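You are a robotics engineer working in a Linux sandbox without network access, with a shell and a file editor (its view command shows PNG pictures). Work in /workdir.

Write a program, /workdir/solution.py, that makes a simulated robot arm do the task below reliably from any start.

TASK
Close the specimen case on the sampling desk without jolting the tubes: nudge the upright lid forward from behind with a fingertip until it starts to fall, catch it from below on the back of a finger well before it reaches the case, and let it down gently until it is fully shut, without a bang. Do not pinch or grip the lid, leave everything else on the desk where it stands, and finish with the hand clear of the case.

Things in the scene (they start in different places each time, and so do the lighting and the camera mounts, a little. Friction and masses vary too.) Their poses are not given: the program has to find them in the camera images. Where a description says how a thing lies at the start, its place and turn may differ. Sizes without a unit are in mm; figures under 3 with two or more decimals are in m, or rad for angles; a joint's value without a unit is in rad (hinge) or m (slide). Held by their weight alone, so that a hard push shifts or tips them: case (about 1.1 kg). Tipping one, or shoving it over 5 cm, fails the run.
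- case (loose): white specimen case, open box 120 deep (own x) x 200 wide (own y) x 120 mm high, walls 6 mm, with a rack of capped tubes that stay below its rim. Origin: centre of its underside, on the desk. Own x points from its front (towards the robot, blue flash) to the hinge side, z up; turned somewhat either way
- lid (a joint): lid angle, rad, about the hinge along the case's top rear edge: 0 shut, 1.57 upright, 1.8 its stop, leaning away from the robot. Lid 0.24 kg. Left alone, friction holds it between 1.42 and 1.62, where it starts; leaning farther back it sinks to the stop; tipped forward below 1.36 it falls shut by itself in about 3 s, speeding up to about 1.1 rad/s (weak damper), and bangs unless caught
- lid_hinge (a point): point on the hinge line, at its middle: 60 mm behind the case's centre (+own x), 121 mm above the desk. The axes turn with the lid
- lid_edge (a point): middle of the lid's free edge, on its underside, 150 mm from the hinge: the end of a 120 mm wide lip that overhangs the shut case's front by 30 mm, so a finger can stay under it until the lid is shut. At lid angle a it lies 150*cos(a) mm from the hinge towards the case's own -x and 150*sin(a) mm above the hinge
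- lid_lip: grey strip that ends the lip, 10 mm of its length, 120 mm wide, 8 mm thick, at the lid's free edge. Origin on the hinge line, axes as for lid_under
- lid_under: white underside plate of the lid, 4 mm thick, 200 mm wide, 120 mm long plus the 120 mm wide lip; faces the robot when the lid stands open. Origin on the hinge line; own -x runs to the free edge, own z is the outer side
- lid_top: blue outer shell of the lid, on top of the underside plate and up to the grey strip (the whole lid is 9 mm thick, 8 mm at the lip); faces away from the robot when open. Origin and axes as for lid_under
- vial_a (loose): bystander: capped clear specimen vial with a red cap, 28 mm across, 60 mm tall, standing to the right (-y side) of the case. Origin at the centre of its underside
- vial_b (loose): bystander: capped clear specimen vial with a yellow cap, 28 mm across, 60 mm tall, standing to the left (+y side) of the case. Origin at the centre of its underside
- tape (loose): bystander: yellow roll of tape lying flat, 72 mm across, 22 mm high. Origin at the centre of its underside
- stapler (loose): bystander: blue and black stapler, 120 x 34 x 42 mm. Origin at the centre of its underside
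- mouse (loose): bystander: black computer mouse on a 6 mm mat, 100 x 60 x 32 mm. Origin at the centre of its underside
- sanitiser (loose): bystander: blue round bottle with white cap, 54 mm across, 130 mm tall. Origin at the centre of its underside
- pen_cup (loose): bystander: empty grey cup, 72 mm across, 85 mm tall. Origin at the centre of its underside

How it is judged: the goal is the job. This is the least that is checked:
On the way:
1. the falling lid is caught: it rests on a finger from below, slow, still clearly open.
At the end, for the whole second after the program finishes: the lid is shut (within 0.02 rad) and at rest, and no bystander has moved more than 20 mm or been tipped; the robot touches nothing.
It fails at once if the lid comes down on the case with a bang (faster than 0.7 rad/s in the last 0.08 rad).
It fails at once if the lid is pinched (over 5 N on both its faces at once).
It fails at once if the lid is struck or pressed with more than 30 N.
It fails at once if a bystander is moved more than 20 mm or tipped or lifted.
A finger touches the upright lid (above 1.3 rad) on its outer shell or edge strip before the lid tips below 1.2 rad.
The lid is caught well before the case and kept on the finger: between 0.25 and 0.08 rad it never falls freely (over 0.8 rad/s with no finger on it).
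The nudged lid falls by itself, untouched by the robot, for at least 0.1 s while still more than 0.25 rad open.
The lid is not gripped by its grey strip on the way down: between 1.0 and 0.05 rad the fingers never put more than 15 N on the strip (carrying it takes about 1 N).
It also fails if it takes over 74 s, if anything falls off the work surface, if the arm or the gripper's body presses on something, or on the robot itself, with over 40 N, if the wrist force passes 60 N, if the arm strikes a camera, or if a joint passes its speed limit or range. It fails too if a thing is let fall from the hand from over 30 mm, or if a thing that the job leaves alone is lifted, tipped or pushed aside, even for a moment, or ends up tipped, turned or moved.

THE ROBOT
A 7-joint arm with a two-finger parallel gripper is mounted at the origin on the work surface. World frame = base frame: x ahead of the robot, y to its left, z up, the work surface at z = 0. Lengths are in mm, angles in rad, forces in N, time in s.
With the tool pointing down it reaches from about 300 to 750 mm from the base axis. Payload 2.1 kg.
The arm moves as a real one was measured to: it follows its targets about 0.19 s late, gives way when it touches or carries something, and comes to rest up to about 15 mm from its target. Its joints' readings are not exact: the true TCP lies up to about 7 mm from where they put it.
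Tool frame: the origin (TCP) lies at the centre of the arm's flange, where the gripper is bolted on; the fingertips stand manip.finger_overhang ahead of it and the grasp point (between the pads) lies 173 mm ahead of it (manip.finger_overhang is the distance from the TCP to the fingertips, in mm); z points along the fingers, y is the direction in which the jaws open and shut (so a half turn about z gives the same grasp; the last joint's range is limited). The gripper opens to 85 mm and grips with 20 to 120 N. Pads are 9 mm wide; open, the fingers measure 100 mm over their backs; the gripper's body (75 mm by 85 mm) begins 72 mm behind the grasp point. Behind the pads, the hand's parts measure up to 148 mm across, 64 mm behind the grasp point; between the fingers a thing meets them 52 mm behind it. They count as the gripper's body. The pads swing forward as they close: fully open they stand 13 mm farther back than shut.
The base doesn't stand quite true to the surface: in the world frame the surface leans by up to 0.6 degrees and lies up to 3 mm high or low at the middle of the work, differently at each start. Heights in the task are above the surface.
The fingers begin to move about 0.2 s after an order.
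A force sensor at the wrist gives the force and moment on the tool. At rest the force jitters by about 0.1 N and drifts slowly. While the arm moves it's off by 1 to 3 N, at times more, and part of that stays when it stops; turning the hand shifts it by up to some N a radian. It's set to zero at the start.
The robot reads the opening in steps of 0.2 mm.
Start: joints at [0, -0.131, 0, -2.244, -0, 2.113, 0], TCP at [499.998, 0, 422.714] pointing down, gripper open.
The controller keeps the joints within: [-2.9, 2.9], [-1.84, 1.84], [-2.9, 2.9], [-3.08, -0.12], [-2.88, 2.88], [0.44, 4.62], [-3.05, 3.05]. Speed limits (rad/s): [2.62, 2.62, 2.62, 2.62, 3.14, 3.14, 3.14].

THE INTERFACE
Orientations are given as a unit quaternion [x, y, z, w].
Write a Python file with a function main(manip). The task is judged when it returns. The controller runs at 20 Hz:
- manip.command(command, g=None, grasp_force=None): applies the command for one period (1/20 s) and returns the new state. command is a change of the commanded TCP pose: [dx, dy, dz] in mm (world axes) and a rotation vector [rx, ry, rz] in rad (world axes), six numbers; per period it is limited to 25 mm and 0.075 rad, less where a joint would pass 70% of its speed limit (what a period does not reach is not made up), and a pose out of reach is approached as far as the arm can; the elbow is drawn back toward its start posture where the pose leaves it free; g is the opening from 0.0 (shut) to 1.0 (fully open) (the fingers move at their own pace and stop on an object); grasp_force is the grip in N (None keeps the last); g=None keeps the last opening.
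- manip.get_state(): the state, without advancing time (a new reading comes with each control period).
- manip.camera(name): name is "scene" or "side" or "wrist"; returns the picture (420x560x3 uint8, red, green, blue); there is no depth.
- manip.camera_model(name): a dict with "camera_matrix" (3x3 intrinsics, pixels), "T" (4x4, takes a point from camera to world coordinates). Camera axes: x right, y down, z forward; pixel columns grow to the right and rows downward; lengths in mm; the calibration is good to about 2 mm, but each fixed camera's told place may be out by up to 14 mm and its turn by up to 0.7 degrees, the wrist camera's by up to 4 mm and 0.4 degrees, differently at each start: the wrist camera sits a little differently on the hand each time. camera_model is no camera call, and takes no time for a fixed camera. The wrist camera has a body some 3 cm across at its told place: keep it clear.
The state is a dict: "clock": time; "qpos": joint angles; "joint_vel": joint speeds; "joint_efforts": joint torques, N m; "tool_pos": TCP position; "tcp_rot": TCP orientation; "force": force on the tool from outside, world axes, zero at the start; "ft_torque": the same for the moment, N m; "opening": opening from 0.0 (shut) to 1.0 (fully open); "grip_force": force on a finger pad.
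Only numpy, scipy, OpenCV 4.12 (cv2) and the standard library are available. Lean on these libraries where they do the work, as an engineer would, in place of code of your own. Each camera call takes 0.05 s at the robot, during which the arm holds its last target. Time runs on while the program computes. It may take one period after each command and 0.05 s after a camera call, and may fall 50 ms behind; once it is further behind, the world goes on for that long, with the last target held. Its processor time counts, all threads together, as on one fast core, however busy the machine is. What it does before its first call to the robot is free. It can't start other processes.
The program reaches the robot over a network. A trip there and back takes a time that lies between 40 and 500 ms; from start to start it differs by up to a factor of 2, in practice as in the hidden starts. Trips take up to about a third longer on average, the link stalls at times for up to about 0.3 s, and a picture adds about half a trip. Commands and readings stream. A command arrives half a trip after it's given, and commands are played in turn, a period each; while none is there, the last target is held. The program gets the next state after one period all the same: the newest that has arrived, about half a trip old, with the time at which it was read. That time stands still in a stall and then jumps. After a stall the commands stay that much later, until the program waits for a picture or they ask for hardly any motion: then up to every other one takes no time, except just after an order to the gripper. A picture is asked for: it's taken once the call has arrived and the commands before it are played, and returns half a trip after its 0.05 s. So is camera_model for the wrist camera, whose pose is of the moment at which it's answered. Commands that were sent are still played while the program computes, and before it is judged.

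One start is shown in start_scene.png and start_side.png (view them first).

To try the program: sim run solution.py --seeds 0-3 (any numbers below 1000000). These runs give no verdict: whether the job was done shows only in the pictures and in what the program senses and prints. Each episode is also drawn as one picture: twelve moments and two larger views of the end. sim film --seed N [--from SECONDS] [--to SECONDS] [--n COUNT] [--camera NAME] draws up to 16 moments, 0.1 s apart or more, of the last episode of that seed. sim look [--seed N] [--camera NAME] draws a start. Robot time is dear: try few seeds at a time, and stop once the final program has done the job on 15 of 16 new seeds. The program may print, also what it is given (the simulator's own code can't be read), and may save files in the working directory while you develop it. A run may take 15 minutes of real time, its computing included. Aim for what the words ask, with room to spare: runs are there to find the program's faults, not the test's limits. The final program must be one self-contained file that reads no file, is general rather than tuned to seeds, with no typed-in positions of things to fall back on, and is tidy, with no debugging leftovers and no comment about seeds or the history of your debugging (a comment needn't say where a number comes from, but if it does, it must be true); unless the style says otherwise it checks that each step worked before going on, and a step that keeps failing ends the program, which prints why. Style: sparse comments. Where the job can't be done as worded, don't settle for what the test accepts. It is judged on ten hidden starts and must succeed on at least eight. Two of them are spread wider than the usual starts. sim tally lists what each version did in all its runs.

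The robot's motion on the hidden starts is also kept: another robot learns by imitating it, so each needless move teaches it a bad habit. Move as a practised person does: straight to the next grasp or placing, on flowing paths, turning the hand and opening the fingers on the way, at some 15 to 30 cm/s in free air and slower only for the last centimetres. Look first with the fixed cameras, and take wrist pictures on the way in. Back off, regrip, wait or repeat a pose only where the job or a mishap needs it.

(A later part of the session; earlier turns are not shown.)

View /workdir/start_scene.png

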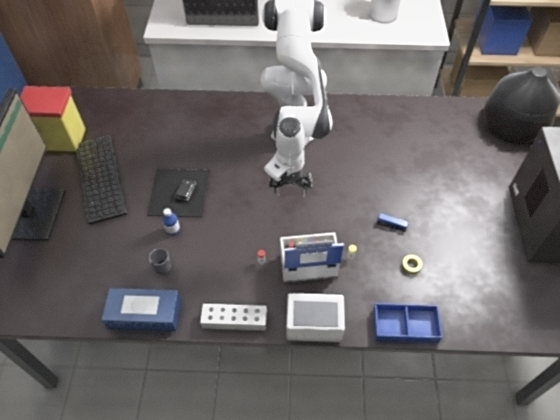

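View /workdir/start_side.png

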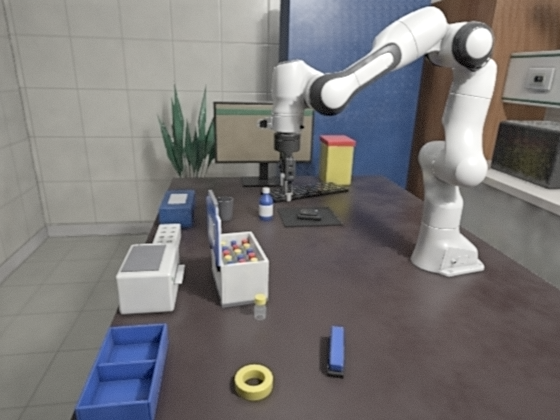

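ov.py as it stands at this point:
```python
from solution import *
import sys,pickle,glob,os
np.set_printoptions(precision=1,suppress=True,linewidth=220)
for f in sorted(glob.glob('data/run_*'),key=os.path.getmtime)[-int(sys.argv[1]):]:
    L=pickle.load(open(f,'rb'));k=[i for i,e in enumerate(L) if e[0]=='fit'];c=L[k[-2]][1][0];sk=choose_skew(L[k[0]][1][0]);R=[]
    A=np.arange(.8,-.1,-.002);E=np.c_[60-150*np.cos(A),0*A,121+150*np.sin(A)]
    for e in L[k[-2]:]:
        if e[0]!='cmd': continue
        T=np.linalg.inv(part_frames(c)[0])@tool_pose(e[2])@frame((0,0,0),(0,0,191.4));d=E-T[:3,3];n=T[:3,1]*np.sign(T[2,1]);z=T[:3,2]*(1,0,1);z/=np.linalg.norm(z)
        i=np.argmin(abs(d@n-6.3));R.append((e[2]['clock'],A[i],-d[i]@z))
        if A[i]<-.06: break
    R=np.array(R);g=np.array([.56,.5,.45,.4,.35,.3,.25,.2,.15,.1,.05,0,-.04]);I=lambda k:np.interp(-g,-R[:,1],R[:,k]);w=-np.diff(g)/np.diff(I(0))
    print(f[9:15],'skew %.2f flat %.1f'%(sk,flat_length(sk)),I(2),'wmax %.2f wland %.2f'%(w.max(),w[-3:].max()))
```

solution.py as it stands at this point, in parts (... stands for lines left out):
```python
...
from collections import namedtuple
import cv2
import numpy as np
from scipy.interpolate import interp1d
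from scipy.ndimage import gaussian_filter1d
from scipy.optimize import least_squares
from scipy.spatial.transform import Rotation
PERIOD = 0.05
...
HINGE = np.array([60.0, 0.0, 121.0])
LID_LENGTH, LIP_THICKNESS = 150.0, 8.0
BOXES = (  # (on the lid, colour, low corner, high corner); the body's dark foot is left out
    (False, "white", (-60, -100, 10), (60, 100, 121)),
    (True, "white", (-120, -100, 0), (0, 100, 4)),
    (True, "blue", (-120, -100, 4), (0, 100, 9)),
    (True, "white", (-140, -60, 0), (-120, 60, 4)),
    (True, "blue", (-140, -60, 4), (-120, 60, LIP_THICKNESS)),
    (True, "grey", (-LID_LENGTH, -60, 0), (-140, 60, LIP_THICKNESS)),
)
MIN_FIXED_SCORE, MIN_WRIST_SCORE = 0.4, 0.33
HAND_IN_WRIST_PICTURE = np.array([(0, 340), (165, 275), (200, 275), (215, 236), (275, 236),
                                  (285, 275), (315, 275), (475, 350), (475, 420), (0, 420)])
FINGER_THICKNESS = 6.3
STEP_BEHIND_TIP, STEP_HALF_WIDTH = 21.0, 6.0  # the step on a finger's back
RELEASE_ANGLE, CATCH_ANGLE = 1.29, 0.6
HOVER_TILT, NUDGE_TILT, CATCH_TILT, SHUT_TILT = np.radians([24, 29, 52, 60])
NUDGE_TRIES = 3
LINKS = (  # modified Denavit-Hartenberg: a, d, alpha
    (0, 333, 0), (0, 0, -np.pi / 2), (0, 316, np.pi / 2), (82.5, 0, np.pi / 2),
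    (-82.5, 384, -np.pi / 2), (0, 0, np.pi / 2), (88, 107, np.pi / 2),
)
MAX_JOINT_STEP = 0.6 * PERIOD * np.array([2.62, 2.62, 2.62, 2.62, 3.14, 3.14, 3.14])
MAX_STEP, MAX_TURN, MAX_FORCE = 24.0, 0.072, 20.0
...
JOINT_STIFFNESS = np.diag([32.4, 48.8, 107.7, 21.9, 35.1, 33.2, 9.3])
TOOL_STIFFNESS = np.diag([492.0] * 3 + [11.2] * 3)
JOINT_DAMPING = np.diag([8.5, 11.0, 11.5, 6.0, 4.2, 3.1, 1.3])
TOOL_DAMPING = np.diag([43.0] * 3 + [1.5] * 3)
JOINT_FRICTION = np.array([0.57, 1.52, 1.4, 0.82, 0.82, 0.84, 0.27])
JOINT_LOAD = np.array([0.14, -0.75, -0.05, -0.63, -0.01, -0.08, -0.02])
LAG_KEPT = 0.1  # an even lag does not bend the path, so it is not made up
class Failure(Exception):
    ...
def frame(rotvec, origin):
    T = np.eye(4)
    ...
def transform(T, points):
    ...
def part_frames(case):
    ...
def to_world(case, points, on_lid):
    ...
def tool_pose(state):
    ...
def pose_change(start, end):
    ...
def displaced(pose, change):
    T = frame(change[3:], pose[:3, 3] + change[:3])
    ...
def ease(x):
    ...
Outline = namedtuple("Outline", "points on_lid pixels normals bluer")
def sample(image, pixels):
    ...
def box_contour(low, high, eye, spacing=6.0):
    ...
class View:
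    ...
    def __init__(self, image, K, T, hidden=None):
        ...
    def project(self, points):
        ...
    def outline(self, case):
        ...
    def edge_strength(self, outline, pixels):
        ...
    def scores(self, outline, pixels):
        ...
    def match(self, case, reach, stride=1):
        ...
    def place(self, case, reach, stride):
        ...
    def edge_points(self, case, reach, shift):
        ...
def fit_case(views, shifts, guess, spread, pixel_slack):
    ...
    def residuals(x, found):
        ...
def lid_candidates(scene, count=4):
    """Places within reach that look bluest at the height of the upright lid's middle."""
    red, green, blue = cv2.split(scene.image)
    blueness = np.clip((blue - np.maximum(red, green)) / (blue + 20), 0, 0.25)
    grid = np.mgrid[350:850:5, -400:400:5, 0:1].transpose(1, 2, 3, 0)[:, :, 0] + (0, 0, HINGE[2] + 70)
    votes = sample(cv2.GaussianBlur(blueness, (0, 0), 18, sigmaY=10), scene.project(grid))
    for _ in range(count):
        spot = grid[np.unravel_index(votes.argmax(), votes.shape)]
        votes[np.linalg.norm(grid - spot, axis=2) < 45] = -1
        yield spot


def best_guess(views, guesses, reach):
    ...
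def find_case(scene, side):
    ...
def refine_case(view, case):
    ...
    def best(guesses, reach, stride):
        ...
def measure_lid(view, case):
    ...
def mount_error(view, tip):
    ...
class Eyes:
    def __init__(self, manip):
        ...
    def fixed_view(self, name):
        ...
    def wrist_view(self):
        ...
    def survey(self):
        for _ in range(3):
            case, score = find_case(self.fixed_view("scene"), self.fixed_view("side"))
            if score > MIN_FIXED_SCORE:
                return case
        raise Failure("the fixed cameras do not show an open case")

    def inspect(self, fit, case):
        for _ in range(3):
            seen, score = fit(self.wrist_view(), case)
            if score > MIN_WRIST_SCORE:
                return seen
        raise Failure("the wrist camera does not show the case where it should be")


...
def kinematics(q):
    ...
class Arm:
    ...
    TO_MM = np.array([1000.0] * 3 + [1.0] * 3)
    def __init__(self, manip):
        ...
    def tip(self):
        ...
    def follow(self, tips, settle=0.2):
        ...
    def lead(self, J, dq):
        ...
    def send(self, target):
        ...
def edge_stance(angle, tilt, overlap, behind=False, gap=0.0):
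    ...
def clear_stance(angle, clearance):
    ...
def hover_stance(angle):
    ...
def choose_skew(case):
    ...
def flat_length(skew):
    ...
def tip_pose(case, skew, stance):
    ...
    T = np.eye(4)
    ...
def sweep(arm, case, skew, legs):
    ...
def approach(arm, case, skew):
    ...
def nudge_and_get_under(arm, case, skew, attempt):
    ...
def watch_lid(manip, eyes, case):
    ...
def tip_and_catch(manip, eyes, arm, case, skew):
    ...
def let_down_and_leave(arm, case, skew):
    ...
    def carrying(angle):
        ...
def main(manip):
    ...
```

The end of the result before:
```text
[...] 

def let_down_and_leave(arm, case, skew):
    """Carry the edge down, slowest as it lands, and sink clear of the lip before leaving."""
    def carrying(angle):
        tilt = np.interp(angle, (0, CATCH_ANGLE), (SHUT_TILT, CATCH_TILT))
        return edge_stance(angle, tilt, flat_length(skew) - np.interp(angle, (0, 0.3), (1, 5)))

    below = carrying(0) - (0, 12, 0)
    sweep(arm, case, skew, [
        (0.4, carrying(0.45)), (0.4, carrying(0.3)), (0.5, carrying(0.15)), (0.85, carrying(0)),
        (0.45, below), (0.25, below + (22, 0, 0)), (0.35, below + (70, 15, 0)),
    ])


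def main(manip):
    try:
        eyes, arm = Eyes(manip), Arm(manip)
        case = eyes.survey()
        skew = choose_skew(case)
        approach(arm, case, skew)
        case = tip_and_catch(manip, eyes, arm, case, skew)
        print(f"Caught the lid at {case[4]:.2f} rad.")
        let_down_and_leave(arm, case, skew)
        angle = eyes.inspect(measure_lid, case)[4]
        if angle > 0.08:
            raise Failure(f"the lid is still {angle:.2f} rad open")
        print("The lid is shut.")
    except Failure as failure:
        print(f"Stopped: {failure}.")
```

```bash
cd /workdir; python3 - <<'E'
s=open('solution.py').read()
def rep(a,b):
    global s
    assert a in s,a
    s=s.replace(a,b)
rep('''        for _ in range(3):
            seen, score''','''        for _ in range(5):
            seen, score''')
rep("np.mgrid[350:850:5, -400:400:5, 0:1].transpose(1, 2, 3, 0)[:, :, 0] + (0, 0, HINGE[2] + 70)","np.dstack(np.meshgrid(np.arange(350, 850, 5), np.arange(-400, 400, 5), HINGE[2] + 70))")
open('solution.py','w').write(s)
E
cat solution.py logwrap.py > dev.py; sim run dev.py --seeds 17-19 | grep -v -e printed -e drawn; python3 an.py 3; python3 ov.py 3
```

View /workdir/an0.png

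```text
seed 17: ran (14.31 s, 1.19 s of it while the program computed)
  peaks (forces smoothed over 0.04 s; joint_speed as a share of its limit): {'wrist_N': 1.98, 'joint_speed': 0.51}
    Caught the lid at 0.56 rad.
    The lid is shut.
    data/run_669010.pkl
seed 18: ran (13.74 s, 1.28 s of it while the program computed)
  peaks (forces smoothed over 0.04 s; joint_speed as a share of its limit): {'wrist_N': 3.04, 'joint_speed': 0.55}
    Caught the lid at 0.56 rad.
    The lid is shut.
    data/run_650444.pkl
seed 19: ran (13.9 s, 1.45 s of it while the program computed)
  peaks (forces smoothed over 0.04 s; joint_speed as a share of its limit): {'wrist_N': 2.22, 'joint_speed': 0.55}
    Caught the lid at 0.61 rad.
    The lid is shut.
    data/run_664089.pkl
3 run
data/run_669010.pkl case [568.74 -62.43   1.26  -0.07   1.49] fix-wrist [ 0.26 -0.09 -1.06 -0.   -0.02] catch-hover [-1.14  4.08  1.62] mount [0.75 0.5  0.5  0.25 0.25 0.25]
   t [ 0.88  4.12  7.15  7.65  8.16  8.62 12.79] a [ 1.47  1.49  0.95  0.71  0.56  0.56 -0.  ] score [0.62 0.75 0.55 0.64 0.62 0.62 0.69]
   release 1.260 rmin 141.1 transit 0.93 rmax 171.8 catch r 140.8 | lower r 138.6..146.7 land u 145.9 w 0.18 vmin -22.7 lat 2.6 F 3.4 [45, 48, 73]
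data/run_650444.pkl case [562.41  76.36   1.22   0.06   1.63] fix-wrist [ 1.13 25.06 -1.27 -0.   -0.05] catch-hover [2.23 8.59 2.04] mount [-1.75 -1.5  -1.5  -1.5  -1.5  -1.5 ]
   t [ 0.7   3.9   7.02  7.4   7.81  8.25 12.25] a [ 1.58  1.63  1.01  0.77  0.56  0.56 -0.01] score [0.68 0.74 0.65 0.64 0.64 0.63 0.65]
   release 1.267 rmin 138.9 transit 0.76 rmax 170.0 catch r 140.3 | lower r 140.6..145.2 land u 143.7 w 0.18 vmin -22.1 lat 9.8 F 2.9 [44, 54, 73]
data/run_664089.pkl case [612.42 143.07   4.7   -0.27   1.49] fix-wrist [-0.32 13.84 -4.32 -0.02  0.  ] catch-hover [-4.33  9.05 -0.06] mount [1.5  1.5  1.5  1.75 1.75 1.75 1.5 ]
   t [ 0.87  3.74  6.62  6.98  7.44  7.88  8.28 12.39] a [ 1.5   1.49  1.13  0.99  0.75  0.6   0.61 -0.01] score [0.62 0.76 0.66 0.65 0.61 0.64 0.64 0.68]
   release 1.249 rmin 134.2 transit 0.68 rmax 169.3 catch r 135.3 | lower r 130.9..142.1 land u 141.6 w 0.18 vmin -25.6 lat 9.7 F 3.2 [37, 48, 73]
669010 skew 0.65 flat 13.1 [12.4 11.4 10.   9.3  9.2  9.1  9.   8.9  8.6  8.3  8.2  8.2 11.5] wmax 0.38 wland 0.18
650444 skew -0.58 flat 14.2 [10.4 10.1  9.7  9.7  9.8  9.8  9.9  9.9 10.   9.6  9.9  9.9 11.4] wmax 0.38 wland 0.19
664089 skew -0.25 flat 18.9 [18.3 16.3 14.8 13.9 13.7 13.6 13.7 13.7 13.7 13.6 13.6 13.6 17.7] wmax 0.43 wland 0.19
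```

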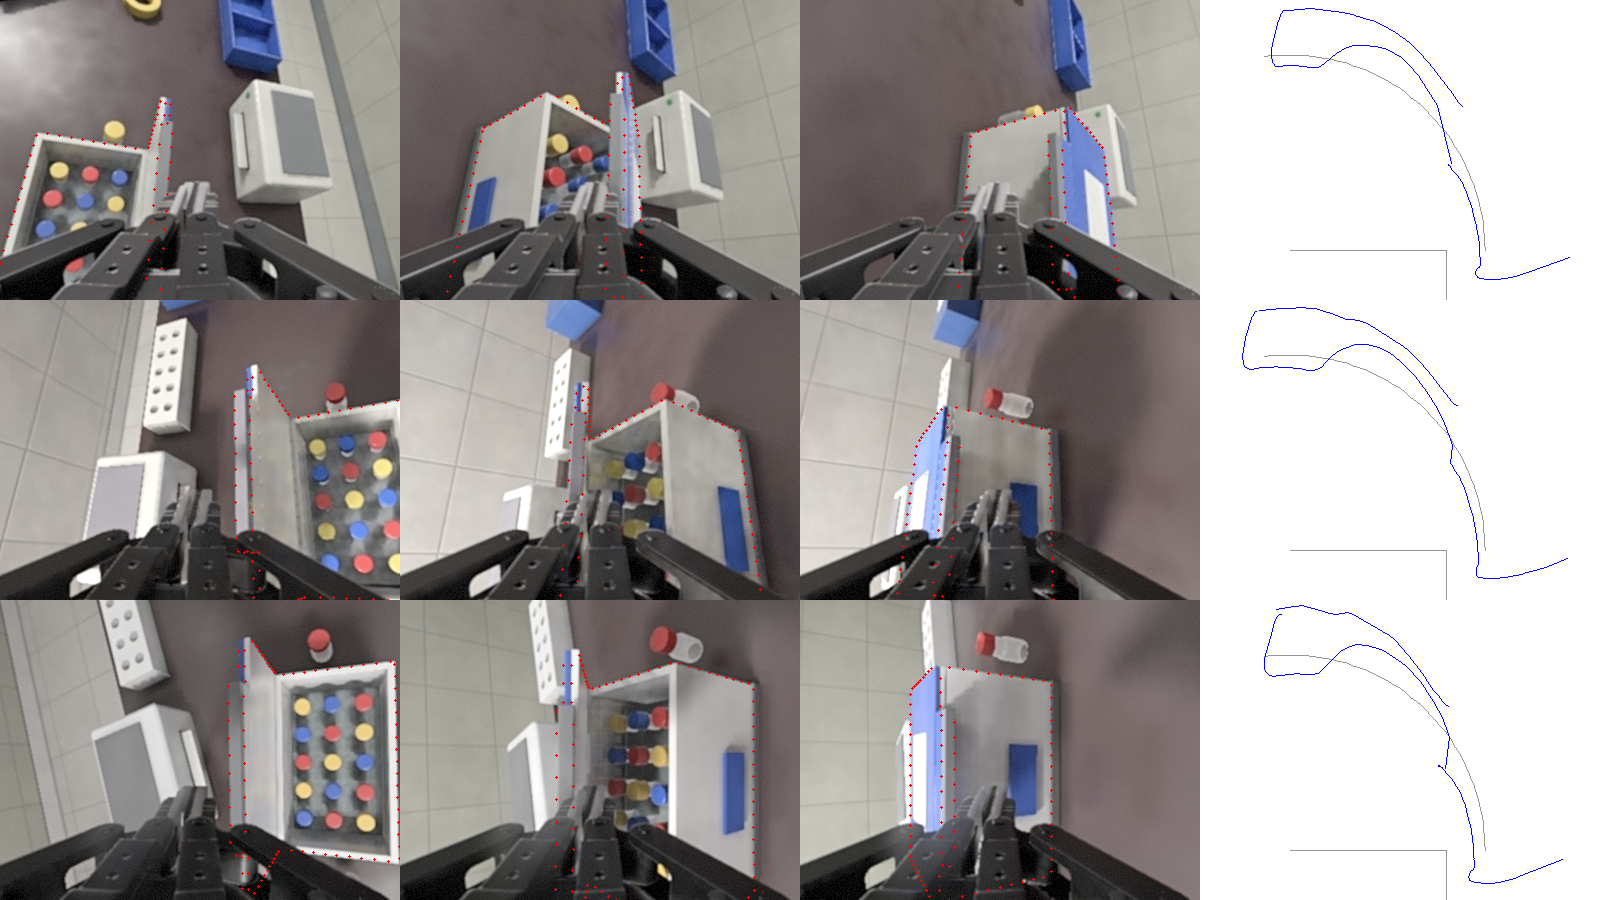

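```bash
cd /workdir; sim run solution.py --seeds 100-107 | grep -v printed
```

```text
seed 100: ran (13.97 s, 1.28 s of it while the program computed)
  peaks (forces smoothed over 0.04 s; joint_speed as a share of its limit): {'wrist_N': 2.93, 'joint_speed': 0.55}
    Caught the lid at 0.65 rad.
    The lid is shut.
seed 101: ran (12.67 s, 1.18 s of it while the program computed)
  peaks (forces smoothed over 0.04 s; joint_speed as a share of its limit): {'wrist_N': 4.0, 'joint_speed': 0.53}
    Caught the lid at 0.55 rad.
    The lid is shut.
seed 102: ran (13.98 s, 1.18 s of it while the program computed)
  peaks (forces smoothed over 0.04 s; joint_speed as a share of its limit): {'wrist_N': 2.12, 'joint_speed': 0.55}
    Caught the lid at 0.56 rad.
    The lid is shut.
seed 103: ran (13.9 s, 1.33 s of it while the program computed)
  peaks (forces smoothed over 0.04 s; joint_speed as a share of its limit): {'wrist_N': 2.4, 'joint_speed': 0.47}
    Caught the lid at 0.56 rad.
    The lid is shut.
seed 104: ran (13.22 s, 1.16 s of it while the program computed)
  peaks (forces smoothed over 0.04 s; joint_speed as a share of its limit): {'wrist_N': 2.36, 'joint_speed': 0.55}
    Caught the lid at 0.56 rad.
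    The lid is shut.
seed 105: ran (12.24 s, 1.07 s of it while the program computed)
  peaks (forces smoothed over 0.04 s; joint_speed as a share of its limit): {'wrist_N': 2.12, 'joint_speed': 0.55}
    Caught the lid at 0.57 rad.
    The lid is shut.
seed 106: ran (14.63 s, 1.18 s of it while the program computed)
  peaks (forces smoothed over 0.04 s; joint_speed as a share of its limit): {'wrist_N': 2.83, 'joint_speed': 0.55}
    Caught the lid at 0.56 rad.
    The lid is shut.
seed 107: ran (13.55 s, 1.18 s of it while the program computed)
  peaks (forces smoothed over 0.04 s; joint_speed as a share of its limit): {'wrist_N': 1.98, 'joint_speed': 0.53}
    Caught the lid at 0.56 rad.
    The lid is shut.
seed 100 drawn, picture: /workdir/pics/film_35_100.png
seed 101 drawn, picture: /workdir/pics/film_35_101.png
seed 102 drawn, picture: /workdir/pics/film_35_102.png
seed 103 drawn, picture: /workdir/pics/film_35_103.png
seed 104 drawn, picture: /workdir/pics/film_35_104.png
seed 105 drawn, picture: /workdir/pics/film_35_105.png
seed 106 drawn, picture: /workdir/pics/film_35_106.png
seed 107 drawn, picture: /workdir/pics/film_35_107.png
8 run
```

```bash
cd /workdir; sim run solution.py --seeds 108-115 | grep -v -e printed -e drawn; sim tally | tail -12; python3 -c "
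import cv2,glob,numpy as np
o=[]
for s in range(100,116):
    im=cv2.imread(glob.glob('pics/film_*_%d.png'%s)[0]);w=im[735:1035,130:400].copy();cv2.putText(w,str(s),(5,20),0,.7,(0,255,255),2);o.append(np.hstack([w,im[790:1090,770:990]]))
cv2.imwrite('a.png',np.vstack([np.hstack(o[i:i+4]) for i in range(0,16,4)]))"; sim film --seed 100 --from 6.4 --to 12 --n 16 --camera wrist
```

View /workdir/a.png

```text
seed 108: ran (13.91 s, 1.23 s of it while the program computed)
  peaks (forces smoothed over 0.04 s; joint_speed as a share of its limit): {'wrist_N': 4.62, 'joint_speed': 0.52}
    Caught the lid at 0.55 rad.
    The lid is shut.
seed 109: ran (13.73 s, 1.34 s of it while the program computed)
  peaks (forces smoothed over 0.04 s; joint_speed as a share of its limit): {'wrist_N': 2.24, 'joint_speed': 0.56}
    Caught the lid at 0.59 rad.
    The lid is shut.
seed 110: ran (13.78 s, 1.2 s of it while the program computed)
  peaks (forces smoothed over 0.04 s; joint_speed as a share of its limit): {'wrist_N': 2.05, 'joint_speed': 0.54}
    Caught the lid at 0.56 rad.
    The lid is shut.
seed 111: ran (13.99 s, 1.17 s of it while the program computed)
  peaks (forces smoothed over 0.04 s; joint_speed as a share of its limit): {'wrist_N': 3.39, 'joint_speed': 0.52}
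    Caught the lid at 0.57 rad.
    The lid is shut.
seed 112: ran (13.21 s, 1.22 s of it while the program computed)
  peaks (forces smoothed over 0.04 s; joint_speed as a share of its limit): {'wrist_N': 2.61, 'joint_speed': 0.49}
    Caught the lid at 0.64 rad.
    The lid is shut.
seed 113: ran (13.49 s, 1.18 s of it while the program computed)
  peaks (forces smoothed over 0.04 s; joint_speed as a share of its limit): {'wrist_N': 2.51, 'joint_speed': 0.54}
    Caught the lid at 0.56 rad.
    The lid is shut.
seed 114: ran (13.54 s, 1.12 s of it while the program computed)
  peaks (forces smoothed over 0.04 s; joint_speed as a share of its limit): {'wrist_N': 3.81, 'joint_speed': 0.52}
    Caught the lid at 0.57 rad.
    The lid is shut.
seed 115: ran (13.05 s, 1.21 s of it while the program computed)
  peaks (forces smoothed over 0.04 s; joint_speed as a share of its limit): {'wrist_N': 2.4, 'joint_speed': 0.54}
    Caught the lid at 0.57 rad.
    The lid is shut.
8 run
version 1, cap.py: 1 runs, on seeds 0; peak wrist force 0 N, highest fall 0 mm, largest shift of a thing to be left alone 0 mm
version 2, cap.py: 7 runs, on seeds 1-7; peak wrist force 0 N, highest fall 0 mm, largest shift of a thing to be left alone 0 mm
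version 3, dev.py: 2 runs, on seeds 0-1; peak wrist force 3 N, highest fall 0 mm, largest shift of a thing to be left alone 0 mm
version 4, dev.py: 3 runs, on seeds 1-3; peak wrist force 2 N, highest fall 0 mm, largest shift of a thing to be left alone 0 mm
version 5, dev.py: 1 runs, on seeds 5; peak wrist force 3 N, highest fall 0 mm, largest shift of a thing to be left alone 0 mm
version 6, dev.py: 6 runs, on seeds 4-9; peak wrist force 3 N, highest fall 0 mm, largest shift of a thing to be left alone 0 mm
version 7, dev.py: 3 runs, on seeds 10-12; peak wrist force 2 N, highest fall 0 mm, largest shift of a thing to be left alone 0 mm
version 8, dev.py: 1 runs, on seeds 6; peak wrist force 2 N, highest fall 0 mm, largest shift of a thing to be left alone 0 mm
version 9, dev.py: 3 runs, on seeds 17-19; peak wrist force 3 N, highest fall 0 mm, largest shift of a thing to be left alone 0 mm
version 10, solution.py as it stands: 16 runs, on seeds 100-115; peak wrist force 5 N, highest fall 0 mm, largest shift of a thing to be left alone 0 mm
picture: /workdir/pics/part_1_100.png
```

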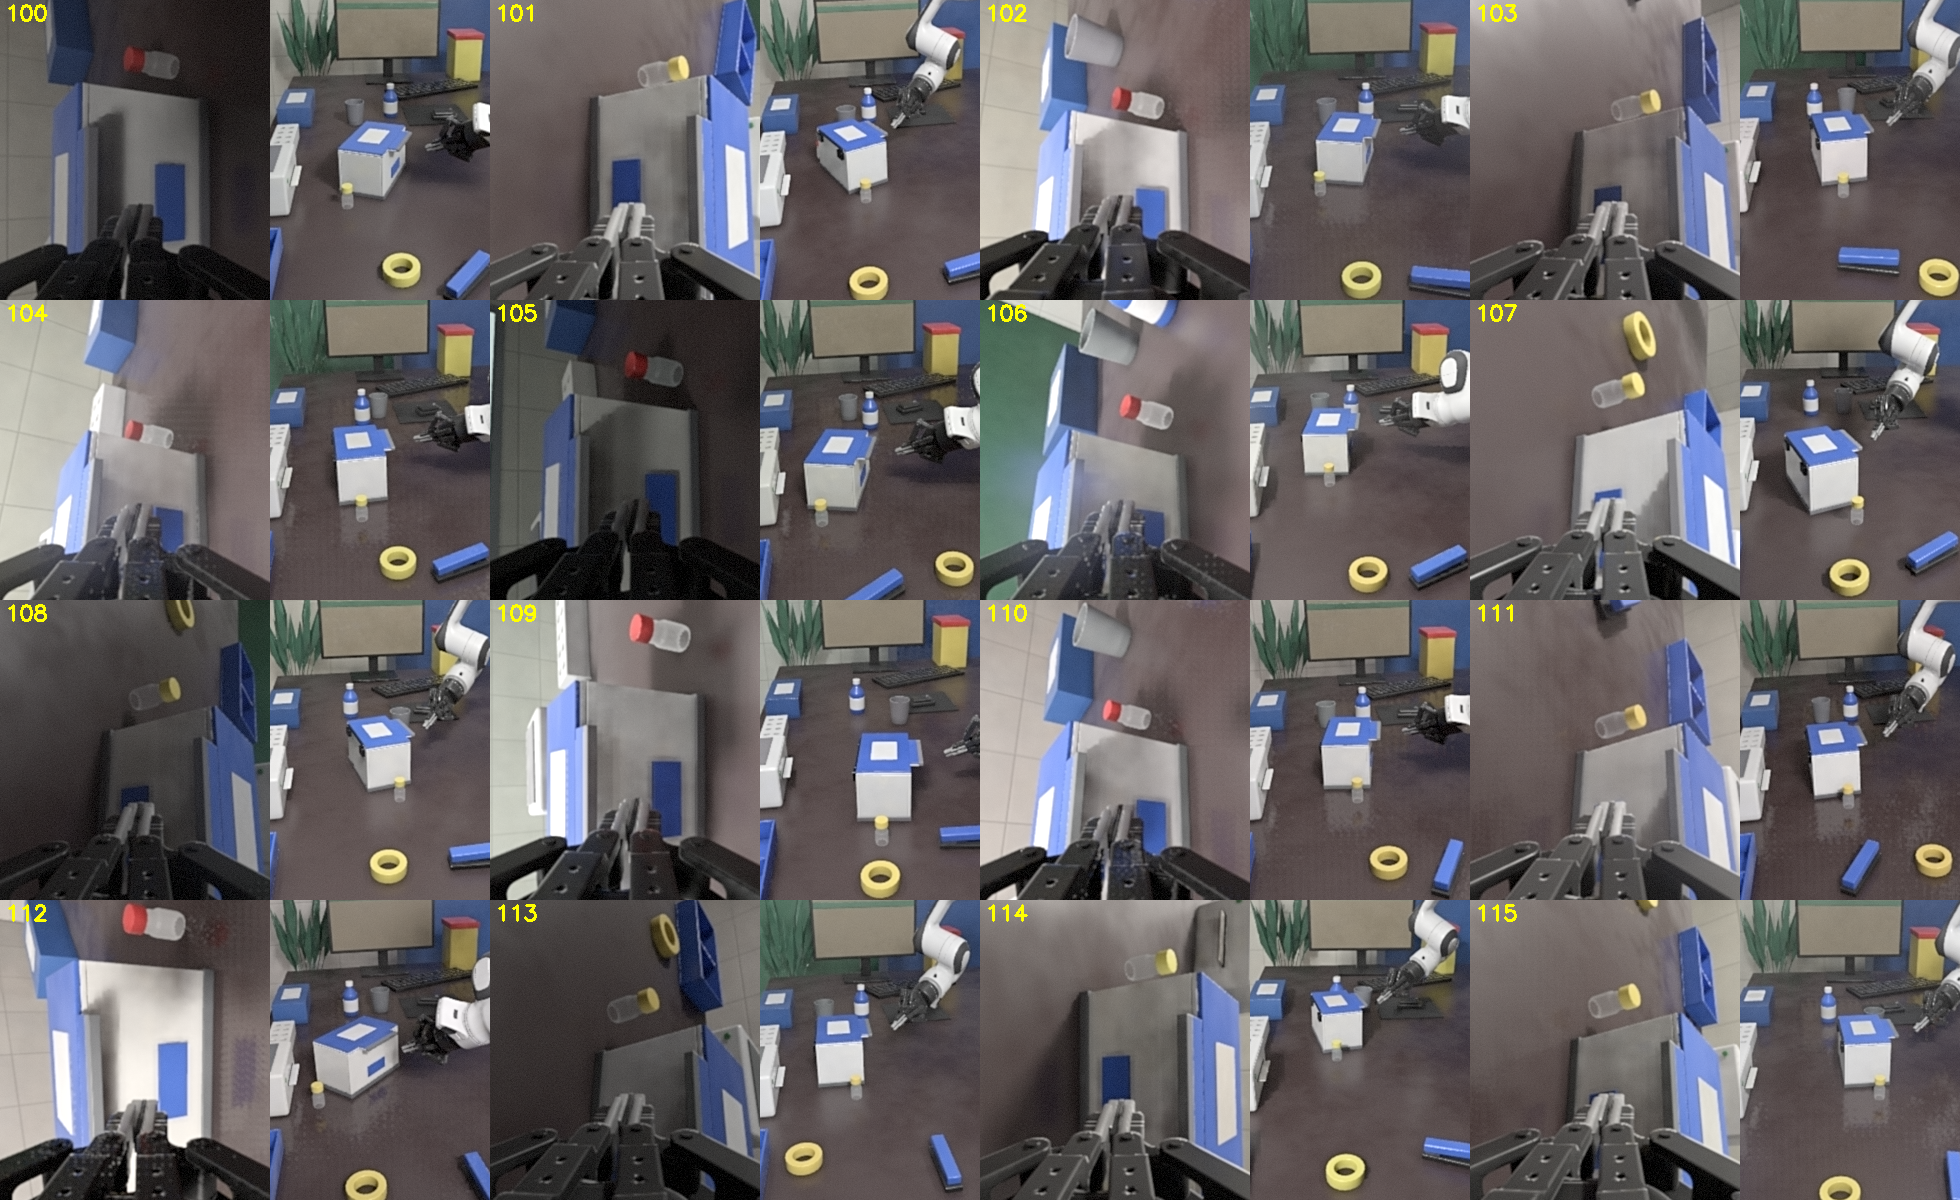

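View /workdir/pics/part_1_100.png

```bash
cd /workdir; p=$(sim film --seed 108 --from 4.6 --to 11.8 --n 16 --camera wrist | awk '/picture/{print $NF}'); cp $p a.png; p=$(sim film --seed 100 --from 10.0 --to 11.5 --n 16 --camera wrist | awk '/picture/{print $NF}'); cp $p b.png
```

View /workdir/a.png

View /workdir/b.png

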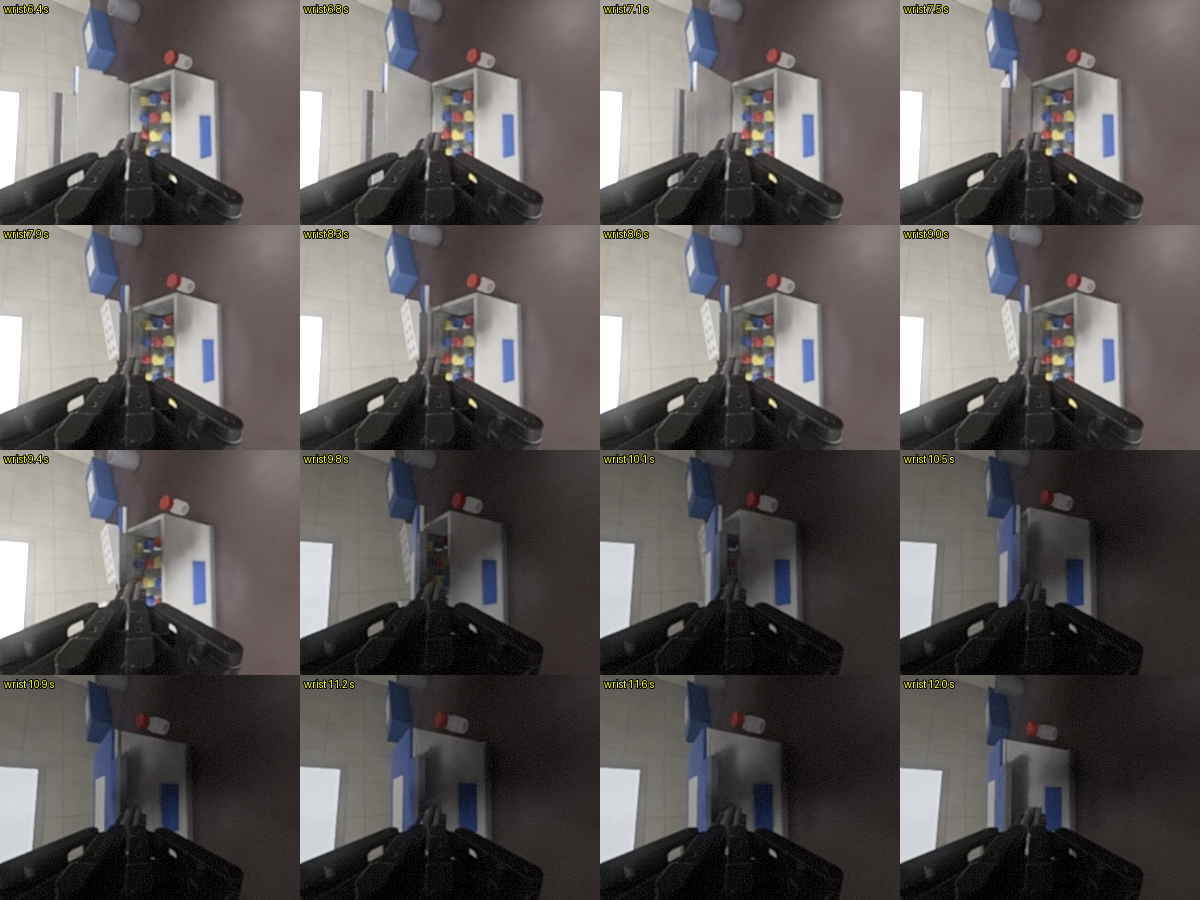

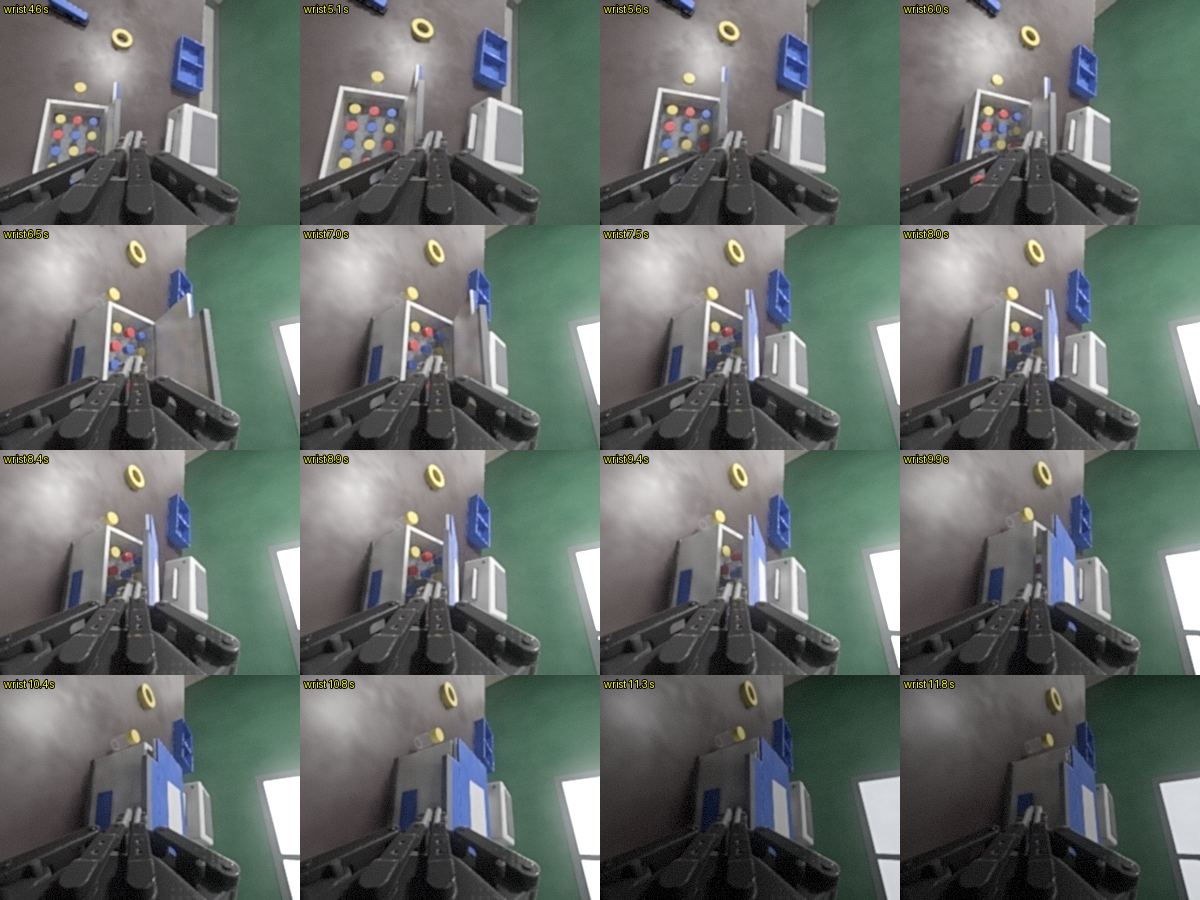

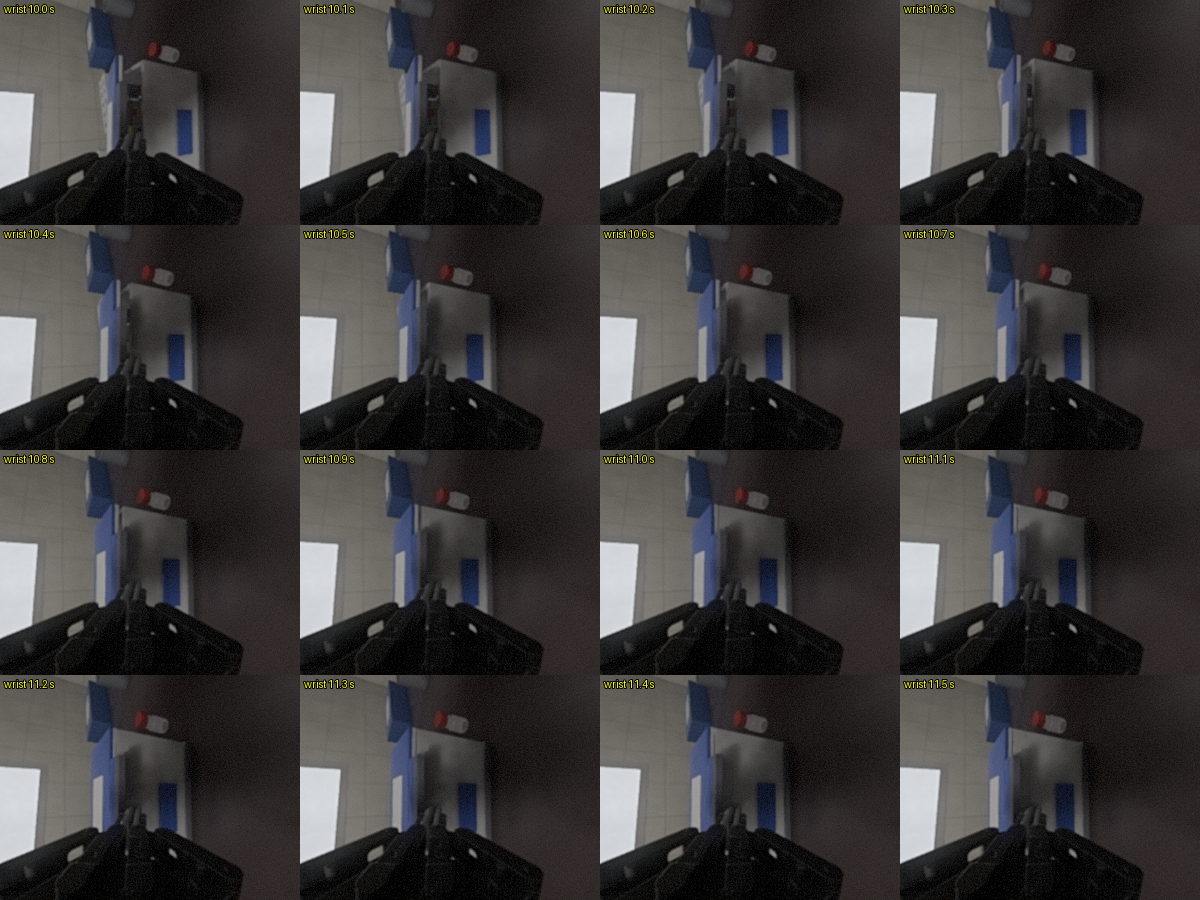

